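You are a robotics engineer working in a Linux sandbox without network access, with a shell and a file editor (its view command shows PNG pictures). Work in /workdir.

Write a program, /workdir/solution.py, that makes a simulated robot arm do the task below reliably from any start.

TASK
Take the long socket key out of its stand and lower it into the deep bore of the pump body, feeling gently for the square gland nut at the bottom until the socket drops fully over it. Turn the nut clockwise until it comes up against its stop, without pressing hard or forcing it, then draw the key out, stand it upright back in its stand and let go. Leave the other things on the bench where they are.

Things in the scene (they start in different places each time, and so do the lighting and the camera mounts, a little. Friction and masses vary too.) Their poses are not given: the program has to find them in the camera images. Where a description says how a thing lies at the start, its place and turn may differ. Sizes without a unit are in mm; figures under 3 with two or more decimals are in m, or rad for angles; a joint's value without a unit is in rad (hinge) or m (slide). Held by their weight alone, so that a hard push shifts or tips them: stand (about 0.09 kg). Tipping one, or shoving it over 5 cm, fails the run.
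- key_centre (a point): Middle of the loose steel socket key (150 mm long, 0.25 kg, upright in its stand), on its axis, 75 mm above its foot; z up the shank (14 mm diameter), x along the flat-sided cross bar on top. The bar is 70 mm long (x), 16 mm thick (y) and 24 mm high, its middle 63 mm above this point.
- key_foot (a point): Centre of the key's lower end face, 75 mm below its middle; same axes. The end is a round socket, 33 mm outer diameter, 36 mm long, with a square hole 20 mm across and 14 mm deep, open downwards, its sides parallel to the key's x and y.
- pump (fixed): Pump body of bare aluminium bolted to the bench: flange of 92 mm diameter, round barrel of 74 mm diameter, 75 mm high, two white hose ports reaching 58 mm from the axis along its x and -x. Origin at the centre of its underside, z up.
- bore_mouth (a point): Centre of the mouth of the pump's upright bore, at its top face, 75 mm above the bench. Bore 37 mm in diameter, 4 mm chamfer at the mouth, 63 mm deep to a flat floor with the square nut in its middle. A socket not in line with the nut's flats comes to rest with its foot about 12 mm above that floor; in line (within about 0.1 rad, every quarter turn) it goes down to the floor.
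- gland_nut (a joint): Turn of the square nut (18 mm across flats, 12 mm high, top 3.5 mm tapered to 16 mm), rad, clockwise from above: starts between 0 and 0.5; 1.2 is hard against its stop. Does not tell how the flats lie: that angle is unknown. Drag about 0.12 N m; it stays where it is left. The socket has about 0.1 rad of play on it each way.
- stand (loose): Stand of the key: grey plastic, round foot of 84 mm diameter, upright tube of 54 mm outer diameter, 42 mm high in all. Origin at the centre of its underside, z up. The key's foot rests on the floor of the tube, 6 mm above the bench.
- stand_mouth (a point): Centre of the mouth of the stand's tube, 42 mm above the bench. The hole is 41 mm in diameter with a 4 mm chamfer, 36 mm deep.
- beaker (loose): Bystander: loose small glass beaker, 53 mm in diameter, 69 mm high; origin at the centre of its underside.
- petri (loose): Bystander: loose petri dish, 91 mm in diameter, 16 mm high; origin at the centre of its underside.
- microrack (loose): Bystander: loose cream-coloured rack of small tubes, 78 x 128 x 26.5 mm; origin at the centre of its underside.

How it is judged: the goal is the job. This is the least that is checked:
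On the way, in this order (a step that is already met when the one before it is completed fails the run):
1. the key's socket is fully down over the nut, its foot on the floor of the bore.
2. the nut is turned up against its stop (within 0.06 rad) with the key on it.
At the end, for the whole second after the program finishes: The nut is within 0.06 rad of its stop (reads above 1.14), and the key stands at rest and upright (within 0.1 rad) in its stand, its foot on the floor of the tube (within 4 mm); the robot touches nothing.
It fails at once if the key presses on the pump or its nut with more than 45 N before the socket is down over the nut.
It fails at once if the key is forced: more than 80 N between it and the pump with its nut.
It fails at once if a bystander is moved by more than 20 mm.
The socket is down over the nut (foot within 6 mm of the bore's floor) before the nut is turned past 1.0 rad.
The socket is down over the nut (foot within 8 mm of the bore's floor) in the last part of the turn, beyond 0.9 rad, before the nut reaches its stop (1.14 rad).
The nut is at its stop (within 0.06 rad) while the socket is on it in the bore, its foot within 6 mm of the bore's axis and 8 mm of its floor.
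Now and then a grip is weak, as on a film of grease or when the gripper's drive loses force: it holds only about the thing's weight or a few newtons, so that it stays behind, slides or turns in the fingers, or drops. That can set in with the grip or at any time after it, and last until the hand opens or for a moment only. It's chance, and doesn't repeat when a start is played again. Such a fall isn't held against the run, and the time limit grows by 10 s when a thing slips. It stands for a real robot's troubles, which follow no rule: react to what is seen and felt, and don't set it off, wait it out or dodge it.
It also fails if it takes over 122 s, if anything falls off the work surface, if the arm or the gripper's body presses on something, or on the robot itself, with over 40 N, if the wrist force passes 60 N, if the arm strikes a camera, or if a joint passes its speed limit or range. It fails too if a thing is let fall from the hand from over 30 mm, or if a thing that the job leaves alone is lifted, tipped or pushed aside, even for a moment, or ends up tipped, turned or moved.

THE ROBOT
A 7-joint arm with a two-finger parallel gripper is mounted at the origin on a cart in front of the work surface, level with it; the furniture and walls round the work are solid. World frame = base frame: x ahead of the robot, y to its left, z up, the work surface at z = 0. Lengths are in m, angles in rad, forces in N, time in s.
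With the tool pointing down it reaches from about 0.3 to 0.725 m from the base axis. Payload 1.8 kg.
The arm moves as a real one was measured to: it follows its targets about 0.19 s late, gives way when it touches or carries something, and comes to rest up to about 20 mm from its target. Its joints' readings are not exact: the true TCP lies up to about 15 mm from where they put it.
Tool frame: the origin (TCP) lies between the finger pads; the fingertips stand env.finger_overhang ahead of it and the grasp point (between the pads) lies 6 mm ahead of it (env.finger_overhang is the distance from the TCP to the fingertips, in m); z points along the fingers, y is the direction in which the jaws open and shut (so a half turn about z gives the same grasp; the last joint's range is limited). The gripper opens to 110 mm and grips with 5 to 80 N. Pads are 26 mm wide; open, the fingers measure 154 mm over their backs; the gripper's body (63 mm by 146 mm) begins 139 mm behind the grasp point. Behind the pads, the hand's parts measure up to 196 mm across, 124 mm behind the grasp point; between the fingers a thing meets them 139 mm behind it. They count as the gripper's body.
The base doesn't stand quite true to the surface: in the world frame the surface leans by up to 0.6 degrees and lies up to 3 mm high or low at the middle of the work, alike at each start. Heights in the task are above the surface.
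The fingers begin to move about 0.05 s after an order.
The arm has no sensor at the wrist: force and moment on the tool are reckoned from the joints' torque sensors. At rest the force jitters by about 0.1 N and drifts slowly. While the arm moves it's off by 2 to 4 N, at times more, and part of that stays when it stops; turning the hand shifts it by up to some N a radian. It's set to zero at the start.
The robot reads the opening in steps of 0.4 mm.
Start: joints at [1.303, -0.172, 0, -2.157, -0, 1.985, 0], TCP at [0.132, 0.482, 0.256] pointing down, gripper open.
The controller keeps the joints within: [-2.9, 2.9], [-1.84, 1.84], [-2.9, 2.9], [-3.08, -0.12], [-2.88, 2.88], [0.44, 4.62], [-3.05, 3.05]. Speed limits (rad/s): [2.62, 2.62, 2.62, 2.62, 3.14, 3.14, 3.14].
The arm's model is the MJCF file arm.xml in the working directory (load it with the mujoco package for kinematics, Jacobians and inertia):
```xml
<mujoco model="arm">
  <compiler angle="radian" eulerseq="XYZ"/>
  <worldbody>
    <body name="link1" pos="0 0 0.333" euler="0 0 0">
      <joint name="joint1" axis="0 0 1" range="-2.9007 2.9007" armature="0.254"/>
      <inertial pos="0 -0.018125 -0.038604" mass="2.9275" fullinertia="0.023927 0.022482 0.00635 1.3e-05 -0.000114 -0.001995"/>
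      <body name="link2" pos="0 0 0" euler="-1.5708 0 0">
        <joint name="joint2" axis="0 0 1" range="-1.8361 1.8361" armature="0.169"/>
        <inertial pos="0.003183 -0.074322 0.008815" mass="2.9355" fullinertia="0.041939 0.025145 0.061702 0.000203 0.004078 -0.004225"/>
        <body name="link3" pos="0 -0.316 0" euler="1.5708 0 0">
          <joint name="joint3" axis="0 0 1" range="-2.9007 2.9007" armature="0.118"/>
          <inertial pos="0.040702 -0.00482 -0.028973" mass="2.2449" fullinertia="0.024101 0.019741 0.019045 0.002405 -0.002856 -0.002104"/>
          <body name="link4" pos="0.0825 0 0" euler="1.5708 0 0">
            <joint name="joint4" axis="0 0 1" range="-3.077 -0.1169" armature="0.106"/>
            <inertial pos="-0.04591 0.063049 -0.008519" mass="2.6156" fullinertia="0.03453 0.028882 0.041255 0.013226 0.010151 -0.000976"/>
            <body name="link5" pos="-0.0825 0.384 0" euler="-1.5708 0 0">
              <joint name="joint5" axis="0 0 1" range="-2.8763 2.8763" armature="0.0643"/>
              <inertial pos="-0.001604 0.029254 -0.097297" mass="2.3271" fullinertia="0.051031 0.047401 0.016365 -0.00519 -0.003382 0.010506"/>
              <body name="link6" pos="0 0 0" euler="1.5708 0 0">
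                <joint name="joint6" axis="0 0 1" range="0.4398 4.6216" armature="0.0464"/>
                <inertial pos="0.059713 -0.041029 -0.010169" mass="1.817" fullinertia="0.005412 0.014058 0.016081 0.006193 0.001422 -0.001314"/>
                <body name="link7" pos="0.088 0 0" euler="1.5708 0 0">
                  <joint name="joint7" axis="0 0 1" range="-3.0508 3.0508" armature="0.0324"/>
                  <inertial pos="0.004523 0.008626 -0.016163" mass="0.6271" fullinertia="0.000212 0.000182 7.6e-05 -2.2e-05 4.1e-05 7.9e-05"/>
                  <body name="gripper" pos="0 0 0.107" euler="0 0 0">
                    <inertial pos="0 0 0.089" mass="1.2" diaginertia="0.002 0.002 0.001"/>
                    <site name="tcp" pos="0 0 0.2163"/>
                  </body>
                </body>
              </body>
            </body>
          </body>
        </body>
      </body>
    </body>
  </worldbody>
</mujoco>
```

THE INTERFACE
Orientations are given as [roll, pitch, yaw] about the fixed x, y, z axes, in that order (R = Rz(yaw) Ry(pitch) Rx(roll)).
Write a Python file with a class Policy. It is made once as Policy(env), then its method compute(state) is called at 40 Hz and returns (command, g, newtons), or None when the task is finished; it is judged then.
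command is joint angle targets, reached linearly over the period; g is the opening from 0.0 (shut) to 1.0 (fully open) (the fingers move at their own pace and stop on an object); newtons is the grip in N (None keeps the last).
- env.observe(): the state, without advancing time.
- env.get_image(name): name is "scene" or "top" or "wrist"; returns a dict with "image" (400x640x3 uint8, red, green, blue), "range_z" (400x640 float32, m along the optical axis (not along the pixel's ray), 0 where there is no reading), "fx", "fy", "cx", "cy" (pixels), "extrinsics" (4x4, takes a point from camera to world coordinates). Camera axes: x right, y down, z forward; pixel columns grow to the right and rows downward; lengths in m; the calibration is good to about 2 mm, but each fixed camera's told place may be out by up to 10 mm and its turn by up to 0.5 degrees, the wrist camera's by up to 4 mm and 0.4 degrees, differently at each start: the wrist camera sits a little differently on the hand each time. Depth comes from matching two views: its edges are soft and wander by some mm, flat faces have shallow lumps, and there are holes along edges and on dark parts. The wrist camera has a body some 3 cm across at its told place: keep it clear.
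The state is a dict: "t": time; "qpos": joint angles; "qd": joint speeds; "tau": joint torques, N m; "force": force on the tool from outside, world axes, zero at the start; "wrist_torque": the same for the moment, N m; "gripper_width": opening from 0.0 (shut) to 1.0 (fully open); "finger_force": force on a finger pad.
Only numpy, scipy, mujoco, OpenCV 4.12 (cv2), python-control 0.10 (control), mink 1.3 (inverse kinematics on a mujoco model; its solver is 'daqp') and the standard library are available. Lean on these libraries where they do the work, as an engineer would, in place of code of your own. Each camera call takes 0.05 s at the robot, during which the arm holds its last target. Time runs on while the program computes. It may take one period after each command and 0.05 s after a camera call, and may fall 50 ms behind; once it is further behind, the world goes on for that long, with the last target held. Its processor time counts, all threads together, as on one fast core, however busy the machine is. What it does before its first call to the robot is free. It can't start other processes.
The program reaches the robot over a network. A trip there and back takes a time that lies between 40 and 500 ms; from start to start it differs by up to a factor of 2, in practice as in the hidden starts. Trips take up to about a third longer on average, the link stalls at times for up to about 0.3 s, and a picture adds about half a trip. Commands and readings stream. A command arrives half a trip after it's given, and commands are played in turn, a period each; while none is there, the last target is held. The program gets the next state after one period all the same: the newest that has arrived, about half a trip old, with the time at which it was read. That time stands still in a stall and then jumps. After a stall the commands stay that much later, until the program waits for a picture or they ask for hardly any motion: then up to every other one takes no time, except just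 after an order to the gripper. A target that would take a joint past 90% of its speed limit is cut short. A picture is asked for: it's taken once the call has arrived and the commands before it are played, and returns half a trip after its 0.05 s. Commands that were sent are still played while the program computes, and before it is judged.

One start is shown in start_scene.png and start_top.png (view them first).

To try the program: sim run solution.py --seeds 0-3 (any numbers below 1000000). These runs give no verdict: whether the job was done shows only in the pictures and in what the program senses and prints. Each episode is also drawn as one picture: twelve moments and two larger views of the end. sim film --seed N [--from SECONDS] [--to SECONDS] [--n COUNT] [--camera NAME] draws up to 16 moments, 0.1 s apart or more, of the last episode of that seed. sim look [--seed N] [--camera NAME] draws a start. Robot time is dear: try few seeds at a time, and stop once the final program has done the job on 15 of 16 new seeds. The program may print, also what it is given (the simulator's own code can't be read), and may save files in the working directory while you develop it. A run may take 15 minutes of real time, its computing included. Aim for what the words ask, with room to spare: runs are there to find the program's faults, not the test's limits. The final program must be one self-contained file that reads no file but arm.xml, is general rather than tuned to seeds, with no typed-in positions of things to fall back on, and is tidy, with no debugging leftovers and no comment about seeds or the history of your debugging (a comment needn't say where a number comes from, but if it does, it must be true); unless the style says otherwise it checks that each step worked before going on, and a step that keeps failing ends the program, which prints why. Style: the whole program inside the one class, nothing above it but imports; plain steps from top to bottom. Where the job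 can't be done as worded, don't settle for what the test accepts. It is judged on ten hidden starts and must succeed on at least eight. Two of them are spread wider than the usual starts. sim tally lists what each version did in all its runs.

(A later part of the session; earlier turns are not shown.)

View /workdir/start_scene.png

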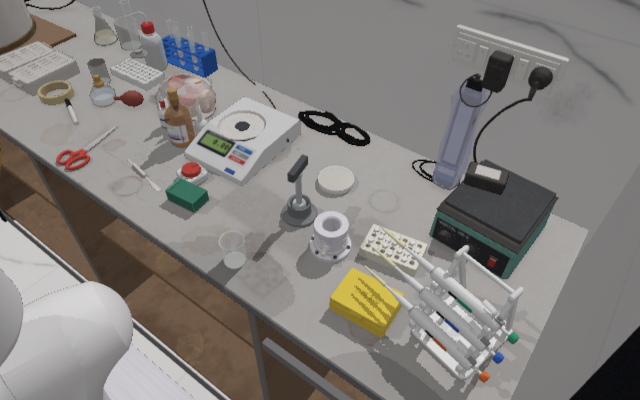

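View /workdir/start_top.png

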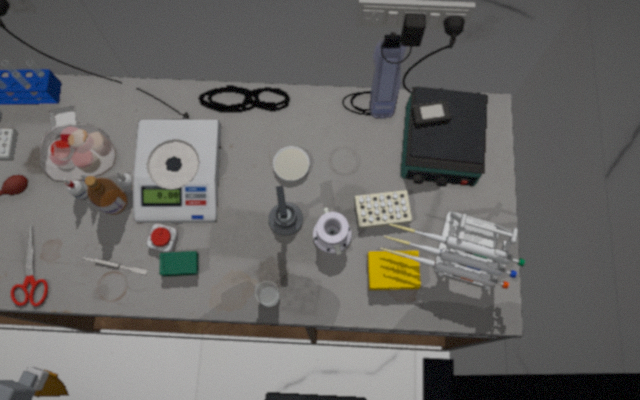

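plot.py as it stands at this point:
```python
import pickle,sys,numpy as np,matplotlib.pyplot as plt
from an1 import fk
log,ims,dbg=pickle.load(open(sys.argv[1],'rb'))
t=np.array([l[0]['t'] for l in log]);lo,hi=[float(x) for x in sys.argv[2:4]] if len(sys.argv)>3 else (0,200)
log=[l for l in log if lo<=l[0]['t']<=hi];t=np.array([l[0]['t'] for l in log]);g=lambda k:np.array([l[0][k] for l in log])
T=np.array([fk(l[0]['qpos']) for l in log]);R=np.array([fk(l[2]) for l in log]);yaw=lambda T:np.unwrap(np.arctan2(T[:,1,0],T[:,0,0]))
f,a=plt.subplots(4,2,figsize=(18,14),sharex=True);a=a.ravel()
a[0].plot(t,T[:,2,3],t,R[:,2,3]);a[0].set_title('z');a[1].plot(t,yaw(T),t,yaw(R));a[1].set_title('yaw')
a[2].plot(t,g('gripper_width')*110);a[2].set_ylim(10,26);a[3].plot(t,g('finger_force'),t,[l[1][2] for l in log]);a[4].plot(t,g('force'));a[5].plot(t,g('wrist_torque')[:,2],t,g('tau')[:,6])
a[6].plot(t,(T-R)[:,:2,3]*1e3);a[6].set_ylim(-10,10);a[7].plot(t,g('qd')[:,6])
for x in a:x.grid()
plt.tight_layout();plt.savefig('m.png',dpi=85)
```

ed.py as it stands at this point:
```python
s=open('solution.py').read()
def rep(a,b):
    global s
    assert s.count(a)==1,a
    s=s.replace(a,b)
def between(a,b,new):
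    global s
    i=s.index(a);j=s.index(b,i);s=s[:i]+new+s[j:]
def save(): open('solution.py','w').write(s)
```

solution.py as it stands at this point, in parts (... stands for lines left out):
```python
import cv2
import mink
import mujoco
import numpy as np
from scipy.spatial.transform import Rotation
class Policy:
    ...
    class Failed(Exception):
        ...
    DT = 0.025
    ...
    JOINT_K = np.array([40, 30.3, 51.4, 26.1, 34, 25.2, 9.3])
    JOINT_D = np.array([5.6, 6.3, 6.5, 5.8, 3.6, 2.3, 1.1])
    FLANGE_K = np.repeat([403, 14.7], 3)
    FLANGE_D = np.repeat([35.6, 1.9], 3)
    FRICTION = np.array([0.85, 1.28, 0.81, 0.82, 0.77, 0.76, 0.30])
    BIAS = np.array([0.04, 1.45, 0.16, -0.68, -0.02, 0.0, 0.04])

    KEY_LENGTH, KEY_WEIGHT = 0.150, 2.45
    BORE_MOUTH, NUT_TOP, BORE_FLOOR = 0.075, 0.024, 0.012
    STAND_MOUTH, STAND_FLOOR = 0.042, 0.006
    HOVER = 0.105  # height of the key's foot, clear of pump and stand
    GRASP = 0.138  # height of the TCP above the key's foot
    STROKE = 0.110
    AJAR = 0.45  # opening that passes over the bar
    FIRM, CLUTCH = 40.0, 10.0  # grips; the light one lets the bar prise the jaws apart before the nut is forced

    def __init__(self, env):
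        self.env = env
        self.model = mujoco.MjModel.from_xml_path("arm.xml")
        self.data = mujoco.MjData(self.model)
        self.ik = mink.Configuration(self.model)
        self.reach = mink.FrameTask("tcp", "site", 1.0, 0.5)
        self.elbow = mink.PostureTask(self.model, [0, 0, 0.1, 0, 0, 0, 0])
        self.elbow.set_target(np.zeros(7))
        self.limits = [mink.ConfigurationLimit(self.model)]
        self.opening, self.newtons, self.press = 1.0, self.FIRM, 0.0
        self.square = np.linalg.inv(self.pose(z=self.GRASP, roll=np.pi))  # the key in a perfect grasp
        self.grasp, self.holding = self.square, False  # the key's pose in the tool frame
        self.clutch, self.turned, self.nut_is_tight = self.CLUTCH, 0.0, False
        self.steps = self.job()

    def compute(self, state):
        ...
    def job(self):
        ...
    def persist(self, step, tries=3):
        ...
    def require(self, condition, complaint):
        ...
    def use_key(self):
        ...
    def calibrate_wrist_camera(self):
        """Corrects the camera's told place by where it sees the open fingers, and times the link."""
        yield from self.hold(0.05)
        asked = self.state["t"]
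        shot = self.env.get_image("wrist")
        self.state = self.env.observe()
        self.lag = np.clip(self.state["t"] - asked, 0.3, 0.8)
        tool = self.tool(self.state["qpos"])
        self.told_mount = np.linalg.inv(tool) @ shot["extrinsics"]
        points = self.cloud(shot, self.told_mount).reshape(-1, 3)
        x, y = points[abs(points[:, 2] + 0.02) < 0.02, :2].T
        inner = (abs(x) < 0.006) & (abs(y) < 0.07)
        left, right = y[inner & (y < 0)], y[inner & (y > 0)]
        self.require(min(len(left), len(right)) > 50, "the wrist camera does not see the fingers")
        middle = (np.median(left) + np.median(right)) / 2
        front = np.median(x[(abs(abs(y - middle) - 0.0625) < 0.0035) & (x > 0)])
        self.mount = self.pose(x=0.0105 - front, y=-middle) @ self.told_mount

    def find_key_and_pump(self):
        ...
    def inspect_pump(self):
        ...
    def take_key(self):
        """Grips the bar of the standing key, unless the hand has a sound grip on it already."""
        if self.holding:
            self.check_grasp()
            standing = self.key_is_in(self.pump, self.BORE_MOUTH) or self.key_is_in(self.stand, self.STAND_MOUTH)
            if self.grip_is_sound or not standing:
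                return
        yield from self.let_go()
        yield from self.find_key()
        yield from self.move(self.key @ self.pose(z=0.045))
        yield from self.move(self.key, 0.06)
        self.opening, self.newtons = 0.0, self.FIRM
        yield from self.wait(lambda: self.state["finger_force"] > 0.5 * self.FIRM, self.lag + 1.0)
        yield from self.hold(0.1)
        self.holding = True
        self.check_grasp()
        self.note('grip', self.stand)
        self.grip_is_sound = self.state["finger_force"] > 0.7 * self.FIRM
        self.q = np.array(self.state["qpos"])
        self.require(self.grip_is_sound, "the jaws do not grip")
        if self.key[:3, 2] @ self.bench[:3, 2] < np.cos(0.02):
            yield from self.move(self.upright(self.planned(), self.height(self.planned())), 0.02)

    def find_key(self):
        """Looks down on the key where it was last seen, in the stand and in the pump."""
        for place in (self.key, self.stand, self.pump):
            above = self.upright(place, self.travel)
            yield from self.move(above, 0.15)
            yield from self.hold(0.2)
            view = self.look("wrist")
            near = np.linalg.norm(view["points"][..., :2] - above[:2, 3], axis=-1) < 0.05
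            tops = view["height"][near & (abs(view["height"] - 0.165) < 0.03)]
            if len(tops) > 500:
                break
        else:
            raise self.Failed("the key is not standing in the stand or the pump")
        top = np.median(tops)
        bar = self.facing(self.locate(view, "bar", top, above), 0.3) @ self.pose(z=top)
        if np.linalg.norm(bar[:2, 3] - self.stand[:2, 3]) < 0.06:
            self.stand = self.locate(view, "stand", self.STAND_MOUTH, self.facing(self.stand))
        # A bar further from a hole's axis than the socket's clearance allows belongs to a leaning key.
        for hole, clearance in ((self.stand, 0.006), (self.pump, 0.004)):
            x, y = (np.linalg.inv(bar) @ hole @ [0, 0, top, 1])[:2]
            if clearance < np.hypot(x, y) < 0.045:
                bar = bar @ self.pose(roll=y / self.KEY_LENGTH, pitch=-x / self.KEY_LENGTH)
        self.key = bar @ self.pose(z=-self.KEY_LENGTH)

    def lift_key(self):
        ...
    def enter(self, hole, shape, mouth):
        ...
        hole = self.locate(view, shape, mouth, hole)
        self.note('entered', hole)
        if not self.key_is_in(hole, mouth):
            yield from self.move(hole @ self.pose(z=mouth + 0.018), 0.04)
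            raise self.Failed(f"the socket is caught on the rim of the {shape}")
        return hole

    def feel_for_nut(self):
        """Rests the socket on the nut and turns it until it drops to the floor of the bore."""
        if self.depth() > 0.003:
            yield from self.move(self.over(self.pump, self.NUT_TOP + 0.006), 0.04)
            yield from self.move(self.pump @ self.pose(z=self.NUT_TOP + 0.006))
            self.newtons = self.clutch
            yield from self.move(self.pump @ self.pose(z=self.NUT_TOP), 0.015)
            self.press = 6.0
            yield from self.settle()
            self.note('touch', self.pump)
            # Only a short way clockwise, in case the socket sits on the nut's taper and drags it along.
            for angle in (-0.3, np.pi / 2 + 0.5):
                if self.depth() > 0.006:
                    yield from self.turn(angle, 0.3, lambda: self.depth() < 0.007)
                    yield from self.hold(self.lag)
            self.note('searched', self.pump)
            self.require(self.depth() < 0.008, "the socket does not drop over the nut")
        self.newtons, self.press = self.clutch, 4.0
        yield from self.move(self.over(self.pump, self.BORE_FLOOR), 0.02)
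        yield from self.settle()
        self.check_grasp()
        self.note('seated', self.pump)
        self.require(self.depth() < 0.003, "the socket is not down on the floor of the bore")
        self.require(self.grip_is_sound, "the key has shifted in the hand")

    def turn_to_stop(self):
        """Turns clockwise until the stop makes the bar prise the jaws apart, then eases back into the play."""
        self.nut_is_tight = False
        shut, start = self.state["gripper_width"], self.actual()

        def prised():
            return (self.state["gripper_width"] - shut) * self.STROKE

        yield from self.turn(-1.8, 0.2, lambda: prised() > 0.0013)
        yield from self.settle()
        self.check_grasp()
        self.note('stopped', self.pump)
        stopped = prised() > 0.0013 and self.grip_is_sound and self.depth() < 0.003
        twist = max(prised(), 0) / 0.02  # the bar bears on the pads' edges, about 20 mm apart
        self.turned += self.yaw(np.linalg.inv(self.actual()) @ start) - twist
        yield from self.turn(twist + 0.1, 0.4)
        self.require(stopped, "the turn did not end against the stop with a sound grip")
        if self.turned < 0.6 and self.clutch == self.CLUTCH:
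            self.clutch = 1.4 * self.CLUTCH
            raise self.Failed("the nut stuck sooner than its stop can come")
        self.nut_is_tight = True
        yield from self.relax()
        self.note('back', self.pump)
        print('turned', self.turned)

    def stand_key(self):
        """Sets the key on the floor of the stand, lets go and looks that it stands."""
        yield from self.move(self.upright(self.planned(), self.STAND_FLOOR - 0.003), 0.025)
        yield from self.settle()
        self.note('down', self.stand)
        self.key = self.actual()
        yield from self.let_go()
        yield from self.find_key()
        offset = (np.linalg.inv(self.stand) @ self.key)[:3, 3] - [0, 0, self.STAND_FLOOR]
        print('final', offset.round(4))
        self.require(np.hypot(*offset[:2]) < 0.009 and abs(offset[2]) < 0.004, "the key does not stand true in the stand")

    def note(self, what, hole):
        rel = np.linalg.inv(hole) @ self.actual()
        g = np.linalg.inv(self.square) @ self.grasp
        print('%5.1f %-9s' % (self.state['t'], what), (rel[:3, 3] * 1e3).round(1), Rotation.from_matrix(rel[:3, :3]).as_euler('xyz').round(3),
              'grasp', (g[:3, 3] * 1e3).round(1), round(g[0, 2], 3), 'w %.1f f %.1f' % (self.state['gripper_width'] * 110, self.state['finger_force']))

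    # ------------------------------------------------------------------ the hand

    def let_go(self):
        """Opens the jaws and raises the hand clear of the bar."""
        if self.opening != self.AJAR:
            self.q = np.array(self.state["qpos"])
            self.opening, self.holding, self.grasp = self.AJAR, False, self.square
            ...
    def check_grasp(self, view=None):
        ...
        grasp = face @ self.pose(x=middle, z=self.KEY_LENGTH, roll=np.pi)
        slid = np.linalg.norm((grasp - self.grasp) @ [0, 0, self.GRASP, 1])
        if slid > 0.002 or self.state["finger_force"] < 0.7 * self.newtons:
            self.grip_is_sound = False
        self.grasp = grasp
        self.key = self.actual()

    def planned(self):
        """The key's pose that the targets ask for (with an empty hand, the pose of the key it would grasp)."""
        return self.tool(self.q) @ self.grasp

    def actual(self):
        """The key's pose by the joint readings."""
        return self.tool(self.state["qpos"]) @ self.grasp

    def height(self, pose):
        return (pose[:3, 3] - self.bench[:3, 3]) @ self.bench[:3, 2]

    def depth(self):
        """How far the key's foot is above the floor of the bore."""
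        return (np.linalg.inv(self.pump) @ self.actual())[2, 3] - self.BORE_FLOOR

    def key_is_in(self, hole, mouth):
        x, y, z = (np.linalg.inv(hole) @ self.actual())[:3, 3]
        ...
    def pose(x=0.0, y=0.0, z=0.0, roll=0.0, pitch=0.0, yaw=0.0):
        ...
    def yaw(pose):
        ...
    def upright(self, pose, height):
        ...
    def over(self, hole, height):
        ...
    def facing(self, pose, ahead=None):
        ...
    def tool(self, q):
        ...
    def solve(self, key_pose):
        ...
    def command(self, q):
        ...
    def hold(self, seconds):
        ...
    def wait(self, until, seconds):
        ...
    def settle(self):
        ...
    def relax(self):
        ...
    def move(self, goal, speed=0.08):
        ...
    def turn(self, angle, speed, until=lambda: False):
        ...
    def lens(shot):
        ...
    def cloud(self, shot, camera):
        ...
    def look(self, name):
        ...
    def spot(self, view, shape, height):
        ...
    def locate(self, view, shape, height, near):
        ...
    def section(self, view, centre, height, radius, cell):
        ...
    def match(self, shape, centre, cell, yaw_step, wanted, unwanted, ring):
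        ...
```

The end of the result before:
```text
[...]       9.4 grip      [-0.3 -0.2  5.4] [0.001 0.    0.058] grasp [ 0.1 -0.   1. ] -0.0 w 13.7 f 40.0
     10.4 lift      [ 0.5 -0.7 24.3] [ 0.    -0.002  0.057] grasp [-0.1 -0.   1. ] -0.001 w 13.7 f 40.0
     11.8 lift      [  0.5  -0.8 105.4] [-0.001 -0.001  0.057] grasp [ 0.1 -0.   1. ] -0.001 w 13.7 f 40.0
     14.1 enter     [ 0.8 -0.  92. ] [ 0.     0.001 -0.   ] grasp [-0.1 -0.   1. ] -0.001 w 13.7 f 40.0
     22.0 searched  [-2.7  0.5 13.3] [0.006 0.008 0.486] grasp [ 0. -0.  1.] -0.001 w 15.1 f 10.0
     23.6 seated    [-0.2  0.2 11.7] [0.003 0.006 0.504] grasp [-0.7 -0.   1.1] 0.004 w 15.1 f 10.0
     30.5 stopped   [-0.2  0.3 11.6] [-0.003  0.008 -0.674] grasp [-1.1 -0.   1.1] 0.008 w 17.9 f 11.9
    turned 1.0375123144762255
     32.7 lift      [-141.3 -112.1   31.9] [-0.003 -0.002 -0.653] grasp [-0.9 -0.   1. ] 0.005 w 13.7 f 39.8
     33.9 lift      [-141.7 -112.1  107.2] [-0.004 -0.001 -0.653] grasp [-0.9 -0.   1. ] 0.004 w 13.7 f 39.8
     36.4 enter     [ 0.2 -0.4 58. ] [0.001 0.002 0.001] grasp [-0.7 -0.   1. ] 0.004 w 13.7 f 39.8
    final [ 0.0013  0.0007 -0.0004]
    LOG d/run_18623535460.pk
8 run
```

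```bash
cd /workdir; sed -n '/seed 25/,/LOG/p' o.txt; python plot.py d/run_18520041790.pk 15 53
```

View /workdir/m.png

```text
seed 25: ran (64.59 s, 0.92 s of it while the program computed)
  peaks (forces smoothed over 0.04 s; joint_speed as a share of its limit): {'wrist_N': 6.08, 'joint_speed': 0.42}
      9.5 grip      [-1.9  0.2  6.1] [-0.001  0.004 -0.332] grasp [-0.8 -0.   0.9] 0.003 w 13.7 f 40.0
     10.4 lift      [-1.3 -0.3 26.8] [ 0.001 -0.002 -0.332] grasp [-0.6 -0.   1. ] 0.002 w 13.7 f 40.0
     11.7 lift      [ -1.9  -0.6 106.9] [-0.     0.001 -0.333] grasp [-0.5 -0.   1. ] 0.004 w 13.7 f 40.0
     14.4 enter     [ 0.2 -0.1 92.4] [-0.    -0.     0.001] grasp [-0.6 -0.   1. ] 0.003 w 13.7 f 40.0
     16.2 entered   [-0.2  0.3 58.9] [0.    0.003 0.001] grasp [-1.1 -0.   1. ] 0.006 w 13.7 f 40.0
     16.2 entered   [-0.2 -0.7 58.9] [-0.     0.003  0.001] grasp [-1.1 -0.   1. ] 0.006 w 13.7 f 40.0
     18.0 touch     [-2.1  0.2 19. ] [0.    0.006 0.   ] grasp [-1.1 -0.   1. ] 0.006 w 15.1 f 10.0
     18.7 searched  [-2.   0.3 19. ] [ 0.     0.006 -0.014] grasp [-1.1 -0.   1. ] 0.006 w 15.1 f 10.0
     20.1 seated    [ 0.8  0.4 23.6] [ 0.001  0.024 -0.014] grasp [-3.9 -0.   7.3] 0.036 w 14.8 f 10.0
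    At 20.1 s: the socket is not down on the floor of the bore.
     25.4 grip      [ -89.3 -253.2   22.8] [-0.016  0.051 -0.564] grasp [ 0.1 -0.   1.3] -0.003 w 13.4 f 40.0
     27.8 touch     [-2.2  0.3 18.8] [0.    0.006 0.001] grasp [ 0.1 -0.   1.3] -0.003 w 15.1 f 10.0
     28.4 searched  [-2.1  0.3 18.8] [0.    0.006 0.001] grasp [ 0.1 -0.   1.3] -0.003 w 14.8 f 10.0
     29.9 seated    [-0.3  0.5 23.9] [0.001 0.02  0.002] grasp [-1.1 -0.  13.2] 0.018 w 14.4 f 10.0
    At 29.9 s: the socket is not down on the floor of the bore.
     35.1 grip      [ -89.6 -253.    22.9] [-0.015  0.057 -0.518] grasp [-0.4 -0.   1.2] -0.001 w 13.4 f 40.0
     37.3 touch     [ 0.7  0.3 23.7] [ 0.    -0.001  0.   ] grasp [-0.4 -0.   1.2] -0.001 w 15.1 f 10.0
     39.1 searched  [-2.3  0.5 17.1] [-0.002  0.007 -0.266] grasp [-0.4 -0.   1.2] -0.001 w 15.1 f 10.1
     40.5 seated    [-0.6  0.7 12.3] [ 0.     0.006 -0.266] grasp [-1.4 -0.   1.2] 0.005 w 15.1 f 10.1
     50.2 stopped   [ 0.6  0.1 12.2] [-1.000e-03 -3.000e-03 -2.016e+00] grasp [ 0.  -0.   1.3] -0.003 w 17.6 f 13.3
     51.3 back      [ 0.9  0.1 12.5] [-0.    -0.003 -1.798] grasp [ 0.  -0.   1.3] -0.003 w 15.1 f 10.0
    turned 1.6264189492994905
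     52.3 lift      [ -89.4 -252.5   30.2] [-2.000e-03 -1.800e-02 -2.305e+00] grasp [-0.3 -0.   1.2] -0.002 w 13.4 f 39.8
     53.4 lift      [ -90.  -251.3  106.2] [-2.000e-03 -2.000e-02 -2.306e+00] grasp [-0.4 -0.   1.2] -0.003 w 13.4 f 39.8
     57.9 enter     [ 1.3 -0.6 58.6] [-0.001  0.     0.   ] grasp [-0.2 -0.   1.2] -0.003 w 13.4 f 39.8
     59.7 entered   [ 0.4  0.1 26. ] [ 0.     0.002 -0.   ] grasp [-0.3 -0.   1.2] -0.001 w 13.4 f 39.8
     59.7 entered   [ 0.4 -0.9 26. ] [ 0.     0.002 -0.   ] grasp [-0.3 -0.   1.2] -0.001 w 13.4 f 39.8
     61.1 down      [ 2.3 -1.   6.4] [ 0.    -0.004 -0.001] grasp [-0.3 -0.   1.2] -0.001 w 13.4 f 39.9
    final [ 0.0013 -0.0011  0.0001]
    Done: the nut is at its stop and the key is back in its stand.
    LOG d/run_18520041790.pk
```

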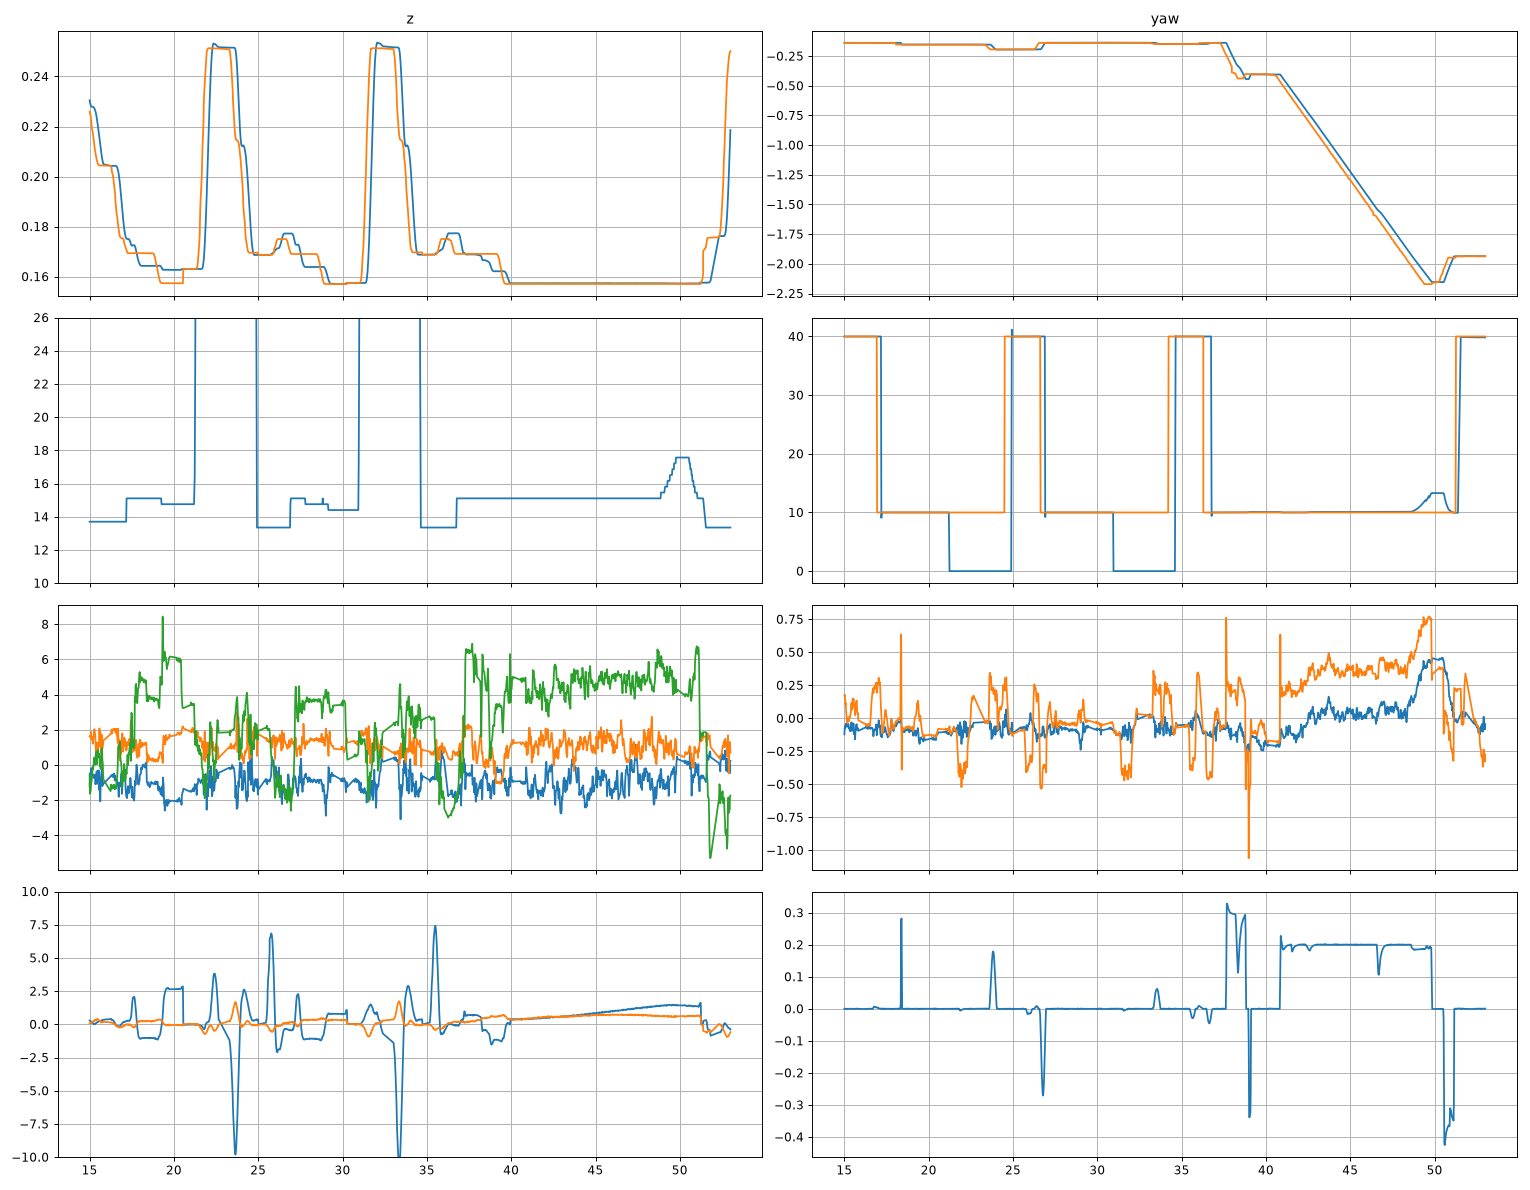

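```bash
cd /workdir; cat > tq.py <<'E'
import pickle,glob,sys,numpy as np,mujoco
from solution import Policy
p=Policy(None)
for fn in (sys.argv[1:] or sorted(glob.glob('d/run_*'))):
    log,ims,_=pickle.load(open(fn,'rb'))
    w=np.array([l[0]['gripper_width']*110 for l in log]);N=np.array([l[1][2] for l in log]);f=np.array([l[0]['finger_force'] for l in log])
    pr=np.array([isinstance(l[3],tuple) and l[3][1]==4 for l in log])
    if not pr.any():continue
    still=np.array([abs(l[0]['qd']).max()<.01 and abs(l[2]-log[max(i-15,0)][2]).max()<1e-9 for i,l in enumerate(log)])
    c=np.where(pr&still&(w>16.3)&(w<25))[0]
    if not len(c):continue
    i=c[0];l=log[i];p.tool(l[2]);J=np.zeros((6,7));mujoco.mj_jacBody(p.model,p.data,J[:3],J[3:],p.model.body('gripper').id)
    K=np.diag(p.JOINT_K)+J.T*p.FLANGE_K@J
    mz=np.array([l[0]['wrist_torque'][2] for l in log]);v=np.array([l[0]['qd'][6] for l in log]);run=np.where(pr&(v>.15))[0];pre=run[(w[run]<15.3)][-60:-20]
    print(fn[-10:],'N',N[i],'spring torque %.2f'%(K@(l[2]-l[0]['qpos']))[6],'sensor rise over drag %.2f'%(mz[i]-mz[pre].mean()),'w %.1f f %.1f  f_drag %.2f'%(w[i],f[i],f[pre].mean()),'Fz peak %.1f'%max(abs(l[0]['force'][2]) for l in log))
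E
python tq.py
```

```text
6114137.pk N 10.0 spring torque 0.36 sensor rise over drag 0.39 w 18.3 f 12.1  f_drag 10.09 Fz peak 6.0
7551204.pk N 10.0 spring torque 0.34 sensor rise over drag 0.21 w 17.9 f 11.8  f_drag 10.07 Fz peak 7.3
2554792.pk N 10.0 spring torque 0.36 sensor rise over drag 0.25 w 17.9 f 11.8  f_drag 10.09 Fz peak 12.5
3816956.pk N 10.0 spring torque 0.39 sensor rise over drag 0.26 w 17.6 f 13.0  f_drag 10.11 Fz peak 8.5
8657165.pk N 10.0 spring torque 0.35 sensor rise over drag 0.20 w 17.9 f 11.7  f_drag 10.10 Fz peak 8.5
8615096.pk N 10.0 spring torque 0.46 sensor rise over drag 0.47 w 18.3 f 14.0  f_drag 10.10 Fz peak 7.0
7776455.pk N 10.0 spring torque 0.35 sensor rise over drag 0.09 w 18.3 f 11.8  f_drag 10.10 Fz peak 5.8
7309111.pk N 10.0 spring torque 0.36 sensor rise over drag 0.06 w 18.6 f 11.9  f_drag 10.09 Fz peak 6.8
7256625.pk N 10.0 spring torque 0.32 sensor rise over drag 0.20 w 17.6 f 11.5  f_drag 10.09 Fz peak 7.4
2176760.pk N 10.0 spring torque 0.33 sensor rise over drag 0.23 w 17.9 f 11.6  f_drag 10.09 Fz peak 5.6
3535460.pk N 10.0 spring torque 0.34 sensor rise over drag 0.15 w 17.9 f 11.9  f_drag 10.08 Fz peak 11.0
```

```bash
cd /workdir; python - <<'E'
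import re
from ed import *
import ed
between('    def note(self','    # ------------------------------------------------------------------ the hand','')
ed.s=re.sub(r" +self\.note\(.*\n","",ed.s)
rep("        print('turned', self.turned)\n","")
rep("        print('final', offset.round(4))\n","")
rep('''    STROKE = 0.110
    AJAR = 0.45  # opening that passes over the bar
''','''    STROKE = 0.110
    AJAR = 0.45  # opening that passes over the bar
    PRISED = 0.0164 / STROKE  # opening wider than the bar: it is twisting between the pads
''')
rep('''        self.mount = self.pose(x=0.0105''','''        self.require(abs(front - 0.0105) < 0.008, "the wrist camera does not see the fingers where they are")
        self.mount = self.pose(x=0.0105''')
rep('''            standing = self.key_is_in(self.pump, self.BORE_MOUTH) or self.key_is_in(self.stand, self.STAND_MOUTH)
            if self.grip_is_sound or not standing:
''','''            if self.grip_is_sound or self.height(self.key) > self.NUT_TOP + 0.004:
''')
rep('"""Grips the bar of the standing key, unless the hand has a sound grip on it already."""','"""Grips the bar of the standing key. A key in the hand is kept if the grip is sound or it hangs free."""')
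rep('''        bar = self.facing(self.locate(view, "bar", top, above), 0.3) @ self.pose(z=top)
''','''        bar = self.locate(view, "bar", top, above) @ self.pose(z=top)
        # In the pump, the wrist needs room for what is left of the turn.
        in_pump = np.linalg.norm(bar[:2, 3] - self.pump[:2, 3]) < 0.04
        bar = self.facing(bar, max(0.8 - self.turned, 0) * in_pump)
''')
between('    def feel_for_nut','    def stand_key','''    def feel_for_nut(self):
        """Rests the socket on the nut and turns it until it drops to the floor of the bore."""
        def dropped():
            return self.gap() < 0.007

        if self.gap() > 0.003:
            yield from self.move(self.over(self.pump, self.NUT_TOP + 0.006), 0.04)
            yield from self.move(self.pump @ self.pose(z=self.NUT_TOP + 0.006))
            self.newtons = self.clutch
            yield from self.move(self.pump @ self.pose(z=self.NUT_TOP), 0.015)
            self.press = 6.0
            yield from self.hold(0.4)
            self.check_grasp()
            self.require(self.grip_is_sound, "the key has shifted in the hand")
            # The sweep runs anticlockwise, so that a socket caught on the nut's taper cannot drag the nut to
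            # its stop. The short turn before it frees a socket that has come down on that taper.
            yield from self.turn(-0.3, 0.3, dropped)
            yield from self.turn(0.3, 0.3, dropped)
            yield from self.turn(np.pi / 2 + 0.3, 0.3, lambda: dropped() or self.prised())
            yield from self.hold(self.lag)
            self.require(dropped(), "the socket does not drop over the nut")
        self.newtons, self.press = self.clutch, 4.0
        yield from self.move(self.over(self.pump, self.BORE_FLOOR), 0.02)
        yield from self.settle()
        self.check_grasp()
        self.require(self.grip_is_sound, "the key has shifted in the hand")
        self.require(self.gap() < 0.003, "the socket is not down on the floor of the bore")

    def turn_to_stop(self):
        """Turns clockwise until the stop makes the bar prise the jaws apart, then eases back into the play."""
        self.nut_is_tight = False
        start = self.actual()
        room = self.model.joint("joint7").range[1] - 0.1 - self.q[6]
        yield from self.turn(-min(2.2, room), 0.2, self.prised)
        yield from self.settle()
        self.check_grasp()
        stopped = self.prised() and self.grip_is_sound and self.gap() < 0.003
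        twist = max(self.state["gripper_width"] * self.STROKE - 0.015, 0) / 0.02  # the pads' edges are 20 mm apart
        self.turned += self.yaw(np.linalg.inv(self.actual()) @ start) - twist
        yield from self.turn(twist + 0.1, 0.4)
        self.require(stopped, "the turn did not end against the stop with a sound grip")
        if self.turned < 0.6 and self.clutch == self.CLUTCH:
            self.clutch = 1.25 * self.CLUTCH
            raise self.Failed("the nut stuck sooner than its stop can come")
        self.nut_is_tight = True
        yield from self.relax()

''')
rep("    def depth(self):","    def gap(self):")
rep('''    def planned(self):''','''    def prised(self):
        return self.state["gripper_width"] > self.PRISED

    def planned(self):''')
save()
E
cat > wrap.txt <<'E'


import pickle as _pk, time as _time, sys as _sys
_Base = Policy
class _Env:
    def __init__(s, env, owner): s.e = env; s.o = owner; s.finger_overhang = env.finger_overhang
    def observe(s): return s.e.observe()
    def get_image(s, n):
        im = s.e.get_image(n); s.o._ims.append((n, im, s.e.observe(), len(s.o._log))); return im
class Policy(_Base):
    PLAN = []
    def __init__(s, env):
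        s._log = []; s._ims = []; s._dbg = []; s._n = 0; s._inj = 0; s._seen = {}; s._g = 0
        super().__init__(_Env(env, s))
    def _dump(s):
        fn = 'd/run_%d.pk' % (_time.time_ns() // 1000 % 10**11); print('LOG', fn, 'turned %.2f travel %.3f' % (s.turned, s.travel), 'end', (np.linalg.inv(s.stand) @ s.key)[:3, 3].round(4))
        _pk.dump((s._log, s._ims, s._dbg), open(fn, 'wb'))
    def check_grasp(s, view=None):
        super().check_grasp(view); who = _sys._getframe(1).f_code.co_name
        near = min(('pump', 'stand'), key=lambda h: np.linalg.norm(getattr(s, h)[:2, 3] - s.key[:2, 3]))
        rel = np.linalg.inv(getattr(s, near)) @ s.key; g = np.linalg.inv(s.square) @ s.grasp
        print('%5.1f %-13s %-5s %5.1f %5.1f %5.1f tilt %.3f yaw %5.2f | grasp %5.1f %5.1f %6.3f w %.1f f %.1f %s' % (s.state['t'], who, near, *rel[:3, 3] * 1e3, np.hypot(*rel[:2, 2]), s.yaw(rel), g[0, 3] * 1e3, g[2, 3] * 1e3, g[0, 2], s.state['gripper_width'] * 110, s.state['finger_force'], '' if s.grip_is_sound else 'UNSOUND'))
        k = s._seen[who, near] = s._seen.get((who, near), 0) + 1
        for w, n, i, delay, ticks, g in s.PLAN:
            if (w, n, i) == (who, near, k): s._n, s._inj, s._g = delay, ticks, g; print('   INJECT', w, n, i)
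    def compute(s, st):
        try: r = super().compute(st)
        except Exception:
            import traceback; print(traceback.format_exc()); r = None
        if r is None or st['t'] > 120: s._dump(); return None
        if s._n: s._n -= 1
        elif s._inj: s._inj -= 1; r = (r[0], s._g, r[2])
        s._log.append((st, r, s.q.copy(), (s.holding, s.press)))
        return r
E
cat > inj.sh <<'E'
cd /workdir; cat solution.py wrap.txt | sed "s/PLAN = \[\]/PLAN = $2/" > inject.py; sim run inject.py --seeds $1 | grep -v -e drawn -e printed:
E
sh inj.sh 30 "[('take_key','stand',1,0,30,.17),('lift_key','pump',1,22,20,.2),('enter','stand',1,0,20,.2)]"
sh inj.sh 31 "[('lift_key','stand',2,0,20,.2),('enter','pump',1,0,20,.2),('feel_for_nut','pump',2,80,60,.3)]"
```

```text
seed 30: ran (10.02 s, 0.29 s of it while the program computed)
  peaks (forces smoothed over 0.04 s; joint_speed as a share of its limit): {'wrist_N': 1.18, 'joint_speed': 0.41}
    Traceback (most recent call last):
      File "/workdir/inject.py", line 552, in compute
        try: r = super().compute(st)
                 ~~~~~~~~~~~~~~~^^^^
      File "/workdir/inject.py", line 57, in compute
        return next(self.steps, None)
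      File "/workdir/inject.py", line 67, in job
        yield from self.persist(self.use_key, tries=7)
      File "/workdir/inject.py", line 77, in persist
        yield from step()
      File "/workdir/inject.py", line 90, in use_key
        yield from self.take_key()
      File "/workdir/inject.py", line 159, in take_key
        self.check_grasp()
        ~~~~~~~~~~~~~~~~^^
      File "/workdir/inject.py", line 547, in check_grasp
        print('%5.1f %-13s %-5s %5.1f %5.1f %5.1f tilt %.3f yaw %5.2f | grasp %5.1f %5.1f %6.3f w %.1f f %.1f %s' % (s.state['t'], who, near, *rel[:3, 3] * 1e3, np.hypot(*rel[:2, 2]), s.yaw(rel), g[0, 3] * 1e3, g[2, 3] * 1e3, g[0, 2], s.state['gripper_width'] * 110, s.state['finger_force'], '' if s.grip_is_sound else 'UNSOUND'))
                                                                                                                                                                                                                                                                                                          ^^^^^^^^^^^^^^^
    AttributeError: 'Policy' object has no attribute 'grip_is_sound'
    
    LOG d/run_18869805423.pk turned 0.00 travel 0.105 end [-0.0021  0.0008  0.0039]
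1 run
seed 31: ran (69.53 s, 1.71 s of it while the program computed)
  peaks (forces smoothed over 0.04 s; joint_speed as a share of its limit): {'wrist_N': 5.77, 'joint_speed': 0.38}
      7.9 take_key      stand  -0.4   0.4   6.8 tilt 0.001 yaw -0.11 | grasp  -1.3   1.5 -0.000 w 13.7 f 40.0 UNSOUND
      8.9 lift_key      stand   0.1   0.3  25.7 tilt 0.001 yaw -0.11 | grasp  -1.4   1.5 -0.001 w 13.7 f 40.0 
     10.3 lift_key      stand   0.2   0.1 106.1 tilt 0.000 yaw -0.11 | grasp  -1.1   1.5 -0.000 w 13.7 f 40.0 
       INJECT lift_key stand 2
    At 11.2 s: the key has slipped out of the hand.
     16.7 take_key      stand  -1.7   1.7   6.9 tilt 0.001 yaw -0.02 | grasp   0.1   1.7 -0.002 w 13.7 f 40.0 
     17.6 lift_key      stand  -0.9   1.9  25.6 tilt 0.002 yaw -0.02 | grasp   0.2   1.7 -0.003 w 13.7 f 40.0 
     18.9 lift_key      stand  -1.3   1.5 106.3 tilt 0.001 yaw -0.02 | grasp   0.3   1.7 -0.002 w 13.7 f 40.0 
     21.1 enter         pump   -0.4  -0.1  91.3 tilt 0.002 yaw -0.00 | grasp   0.3   1.7 -0.002 w 13.7 f 40.0 
       INJECT enter pump 1
    At 22.1 s: the key has slipped out of the hand.
     26.6 take_key      pump    1.0   0.3  12.9 tilt 0.010 yaw  0.38 | grasp   0.7   1.4 -0.024 w 14.1 f 39.9 UNSOUND
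     28.0 feel_for_nut  pump    0.5   1.8  12.8 tilt 0.008 yaw  0.38 | grasp   2.5   4.4 -0.031 w 15.1 f 10.0 UNSOUND
    At 28.0 s: the key has shifted in the hand.
     28.8 take_key      pump    0.7   1.0  12.9 tilt 0.005 yaw  0.38 | grasp   0.4   2.9 -0.016 w 15.1 f 10.0 UNSOUND
     33.2 take_key      pump    0.9  -0.4  13.0 tilt 0.001 yaw  0.37 | grasp   0.6   1.5  0.001 w 13.4 f 40.0 UNSOUND
     34.4 feel_for_nut  pump    0.4   0.7  12.8 tilt 0.002 yaw  0.37 | grasp   0.4   1.6  0.003 w 15.1 f 10.0 
       INJECT feel_for_nut pump 2
     37.6 turn_to_stop  pump   -2.0   0.6  12.7 tilt 0.001 yaw -0.11 | grasp   0.4   5.9 -0.004 w 33.0 f 0.0 UNSOUND
    At 40.2 s: the turn did not end against the stop with a sound grip.
     41.0 take_key      pump    0.9   1.6  13.0 tilt 0.003 yaw  0.89 | grasp   2.7   4.6 -0.003 w 17.2 f 10.1 UNSOUND
     45.8 take_key      pump    1.8  -0.5  13.1 tilt 0.001 yaw  0.67 | grasp   0.0   1.6  0.004 w 13.4 f 39.9 UNSOUND
     47.0 feel_for_nut  pump    0.8   0.8  12.8 tilt 0.007 yaw  0.66 | grasp   0.6   1.6 -0.001 w 15.1 f 10.0 
     56.7 turn_to_stop  pump   -0.9   4.0  12.9 tilt 0.034 yaw -1.08 | grasp  -4.0   1.7  0.034 w 17.9 f 13.3 
     58.7 lift_key      pump   -2.1   3.0  32.4 tilt 0.007 yaw -0.84 | grasp  -2.0   1.5  0.020 w 13.4 f 39.8 
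     59.9 lift_key      pump   -3.5   3.7 106.9 tilt 0.007 yaw -0.84 | grasp  -2.2   1.6  0.020 w 13.4 f 39.8 
     62.5 enter         stand  -0.5  -0.3  57.1 tilt 0.002 yaw  0.00 | grasp  -2.3   1.5  0.020 w 13.4 f 39.8 
     64.2 enter         stand  -1.6   1.0  25.0 tilt 0.002 yaw  0.00 | grasp  -2.5   1.5  0.020 w 13.4 f 39.8 
    Done: the nut is at its stop and the key is back in its stand.
    LOG d/run_19104601085.pk turned 1.17 travel 0.105 end [ 0.0029 -0.001   0.0065]
1 run
```

```bash
cd /workdir; python - <<'E'
from ed import *
between('''        stopped = self.prised() and''','''        if self.turned < 0.6''','''        twist = np.clip((self.state["gripper_width"] * self.STROKE - 0.015) / 0.02, 0, 0.3)  # across a pad's width
        self.turned += self.yaw(np.linalg.inv(self.actual()) @ start) - twist
        self.require(self.grip_is_sound, "the grip gave way during the turn")
        self.require(self.prised() and self.gap() < 0.003, "the turn did not end against the stop")
        yield from self.turn(twist + 0.1, 0.4)
''')
rep('''        self.grasp, self.holding = self.square, False  # the key's pose in the tool frame
''','''        self.grasp = self.square  # the key's pose in the tool frame
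        self.holding = self.grip_is_sound = False
''')
save()
E
sh inj.sh 30 "[('take_key','stand',1,0,30,.17),('lift_key','pump',1,22,20,.2),('enter','stand',1,0,20,.2)]"
sh inj.sh 32 "[('lift_key','stand',1,25,3,.155),('lift_key','stand',4,30,3,.15),('lift_key','pump',2,30,3,.15)]"
```

```text
seed 30: ran (80.12 s, 1.47 s of it while the program computed)
  peaks (forces smoothed over 0.04 s; joint_speed as a share of its limit): {'wrist_N': 7.3, 'joint_speed': 0.41}
      8.5 take_key      stand  -2.5   0.9   3.9 tilt 0.002 yaw -0.22 | grasp  -0.8   0.2  0.001 w 13.7 f 40.0 UNSOUND
       INJECT take_key stand 1
      9.6 lift_key      stand  -2.0   1.2   4.0 tilt 0.002 yaw -0.22 | grasp  -3.5 -24.7  0.008 w 18.6 f 0.0 UNSOUND
    At 10.3 s: the key slides in the hand.
     11.2 take_key      stand  -4.4   0.6   5.4 tilt 0.010 yaw -0.23 | grasp  -4.6 -23.2  0.016 w 13.7 f 40.0 UNSOUND
     16.1 take_key      stand  -3.2  -2.2   4.3 tilt 0.003 yaw -0.23 | grasp  -1.2   0.7 -0.004 w 13.7 f 40.0 UNSOUND
     17.1 lift_key      stand  -3.4  -2.7  23.0 tilt 0.003 yaw -0.23 | grasp  -1.7   0.7 -0.002 w 13.7 f 40.0 
     18.4 lift_key      stand  -3.2  -2.9 105.3 tilt 0.001 yaw -0.23 | grasp  -1.6   0.7 -0.001 w 13.7 f 40.0 
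     20.7 enter         pump   -0.7  -0.3  91.1 tilt 0.004 yaw  0.00 | grasp  -1.8   0.7  0.001 w 13.7 f 40.0 
     22.6 enter         pump   -0.1   2.1  57.5 tilt 0.001 yaw  0.00 | grasp  -1.6   0.7 -0.002 w 13.7 f 40.0 
     24.5 feel_for_nut  pump    0.3  -0.1  21.9 tilt 0.004 yaw -0.00 | grasp  -0.2   1.7 -0.010 w 15.1 f 10.0 
     30.4 feel_for_nut  pump    0.2  -0.1  10.5 tilt 0.001 yaw  0.59 | grasp  -0.3  -0.4 -0.008 w 15.1 f 10.0 UNSOUND
    At 30.4 s: the key has shifted in the hand.
     31.3 take_key      pump    0.1  -0.4  10.6 tilt 0.005 yaw  0.59 | grasp  -0.7  -0.5 -0.004 w 15.1 f 10.0 UNSOUND
     36.2 take_key      pump    0.1  -0.3  10.6 tilt 0.007 yaw  0.61 | grasp  -0.1   0.4  0.003 w 13.4 f 40.0 UNSOUND
     37.5 feel_for_nut  pump   -0.8   0.1  10.5 tilt 0.001 yaw  0.61 | grasp  -0.4   0.4  0.005 w 15.1 f 10.0 
     45.2 turn_to_stop  pump   -1.0   0.2  10.5 tilt 0.010 yaw -0.69 | grasp  -0.7   0.4  0.015 w 18.3 f 13.6 
     47.4 lift_key      pump   -0.6  -0.2  31.2 tilt 0.011 yaw -0.44 | grasp   0.4   0.4  0.007 w 13.4 f 39.5 
       INJECT lift_key pump 1
    At 48.7 s: the key is not in the hand.
     53.4 take_key      pump   -0.4  -1.9  10.6 tilt 0.004 yaw -0.18 | grasp  -0.4   0.5  0.001 w 15.1 f 9.7 UNSOUND
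    At 53.4 s: the jaws do not grip.
     54.3 take_key      pump   -0.5  -1.8  10.7 tilt 0.004 yaw -0.18 | grasp  -0.9   0.3  0.003 w 15.1 f 9.7 UNSOUND
     58.9 take_key      pump   -0.2  -2.3  10.7 tilt 0.002 yaw -0.19 | grasp   0.2   0.5  0.000 w 13.4 f 40.0 UNSOUND
     60.3 feel_for_nut  pump   -0.6  -0.3  10.6 tilt 0.001 yaw -0.19 | grasp   0.3   0.5  0.000 w 15.1 f 10.0 
     63.6 turn_to_stop  pump   -0.8  -0.3  10.5 tilt 0.005 yaw -0.65 | grasp   0.1   0.5  0.006 w 17.6 f 12.7 
     65.8 lift_key      pump   -1.1  -0.2  31.5 tilt 0.006 yaw -0.42 | grasp   0.3   0.5  0.004 w 13.4 f 39.8 
     67.0 lift_key      pump   -1.7  -0.2 107.1 tilt 0.003 yaw -0.42 | grasp   0.4   0.5  0.005 w 13.4 f 39.8 
     69.5 enter         stand  -0.5  -0.5  57.0 tilt 0.001 yaw  0.00 | grasp   0.4   0.4  0.004 w 13.4 f 39.8 
       INJECT enter stand 1
    At 70.4 s: the key has slipped out of the hand.
     75.7 take_key      stand  -1.2   0.2   4.4 tilt 0.007 yaw  0.05 | grasp   0.2   0.6  0.006 w 13.4 f 40.0 
    Done: the nut is at its stop and the key is back in its stand.
    LOG d/run_19346302440.pk turned 1.47 travel 0.105 end [ 0.0002 -0.0009  0.0048]
1 run
seed 32: ran (54.58 s, 0.72 s of it while the program computed)
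  peaks (forces smoothed over 0.04 s; joint_speed as a share of its limit): {'wrist_N': 5.53, 'joint_speed': 0.49}
      8.6 take_key      stand  -0.3   0.7   5.4 tilt 0.004 yaw -0.03 | grasp  -0.6   0.2  0.004 w 13.7 f 40.0 UNSOUND
      9.7 lift_key      stand  -1.1   0.7  24.1 tilt 0.002 yaw -0.03 | grasp  -1.0   0.2  0.004 w 13.7 f 40.0 
       INJECT lift_key stand 1
     11.1 lift_key      stand  -1.7   0.3  90.9 tilt 0.003 yaw -0.03 | grasp  -1.5 -14.1  0.005 w 13.0 f 40.1 UNSOUND
    At 12.8 s: the key slides in the hand.
     13.8 take_key      stand   0.1   0.8   5.5 tilt 0.007 yaw -0.02 | grasp  -2.9 -17.2  0.014 w 13.0 f 40.0 UNSOUND
     19.0 take_key      stand   2.1  -0.6   5.7 tilt 0.002 yaw  0.01 | grasp  -0.1   1.2  0.002 w 13.4 f 40.0 UNSOUND
     20.1 lift_key      stand   1.1  -0.6  24.4 tilt 0.003 yaw  0.01 | grasp  -0.7   1.1  0.004 w 13.4 f 40.0 
     21.7 lift_key      stand   1.8  -0.7 102.1 tilt 0.004 yaw  0.01 | grasp  -0.6   1.1  0.005 w 13.4 f 40.0 
       INJECT lift_key stand 4
     23.7 enter         pump    0.0   0.2  89.8 tilt 0.004 yaw  0.00 | grasp   0.2   0.5 -0.002 w 13.4 f 40.0 
     25.6 enter         pump   -1.5  -0.1  56.8 tilt 0.002 yaw -0.00 | grasp   0.4   0.5 -0.002 w 13.4 f 40.0 
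     27.5 feel_for_nut  pump   -0.3  -0.4  23.0 tilt 0.000 yaw -0.00 | grasp   0.2   0.7 -0.002 w 15.1 f 10.0 
     33.1 feel_for_nut  pump   -0.3  -0.4  11.8 tilt 0.005 yaw  0.40 | grasp  -0.5   0.6  0.001 w 15.1 f 10.0 
     41.3 turn_to_stop  pump    0.2   0.7  11.6 tilt 0.005 yaw -0.98 | grasp  -1.0   0.6  0.003 w 17.6 f 12.8 
     43.5 lift_key      pump   -0.3  -0.4  28.8 tilt 0.002 yaw -0.76 | grasp  -0.7   0.6  0.004 w 13.4 f 39.7 
     44.9 lift_key      pump   -1.0  -0.5 104.8 tilt 0.002 yaw -0.76 | grasp  -0.9   0.6  0.004 w 13.4 f 39.7 
       INJECT lift_key pump 2
     47.1 enter         stand  -0.6  -0.4  54.8 tilt 0.003 yaw  0.00 | grasp  -0.5  -0.8  0.003 w 13.4 f 40.0 
     49.0 enter         stand  -0.8   1.2  24.1 tilt 0.003 yaw  0.00 | grasp  -0.7  -0.8  0.004 w 13.4 f 40.0 
    Done: the nut is at its stop and the key is back in its stand.
    LOG d/run_19473499329.pk turned 1.25 travel 0.105 end [-0.0002 -0.0012  0.0056]
1 run
```

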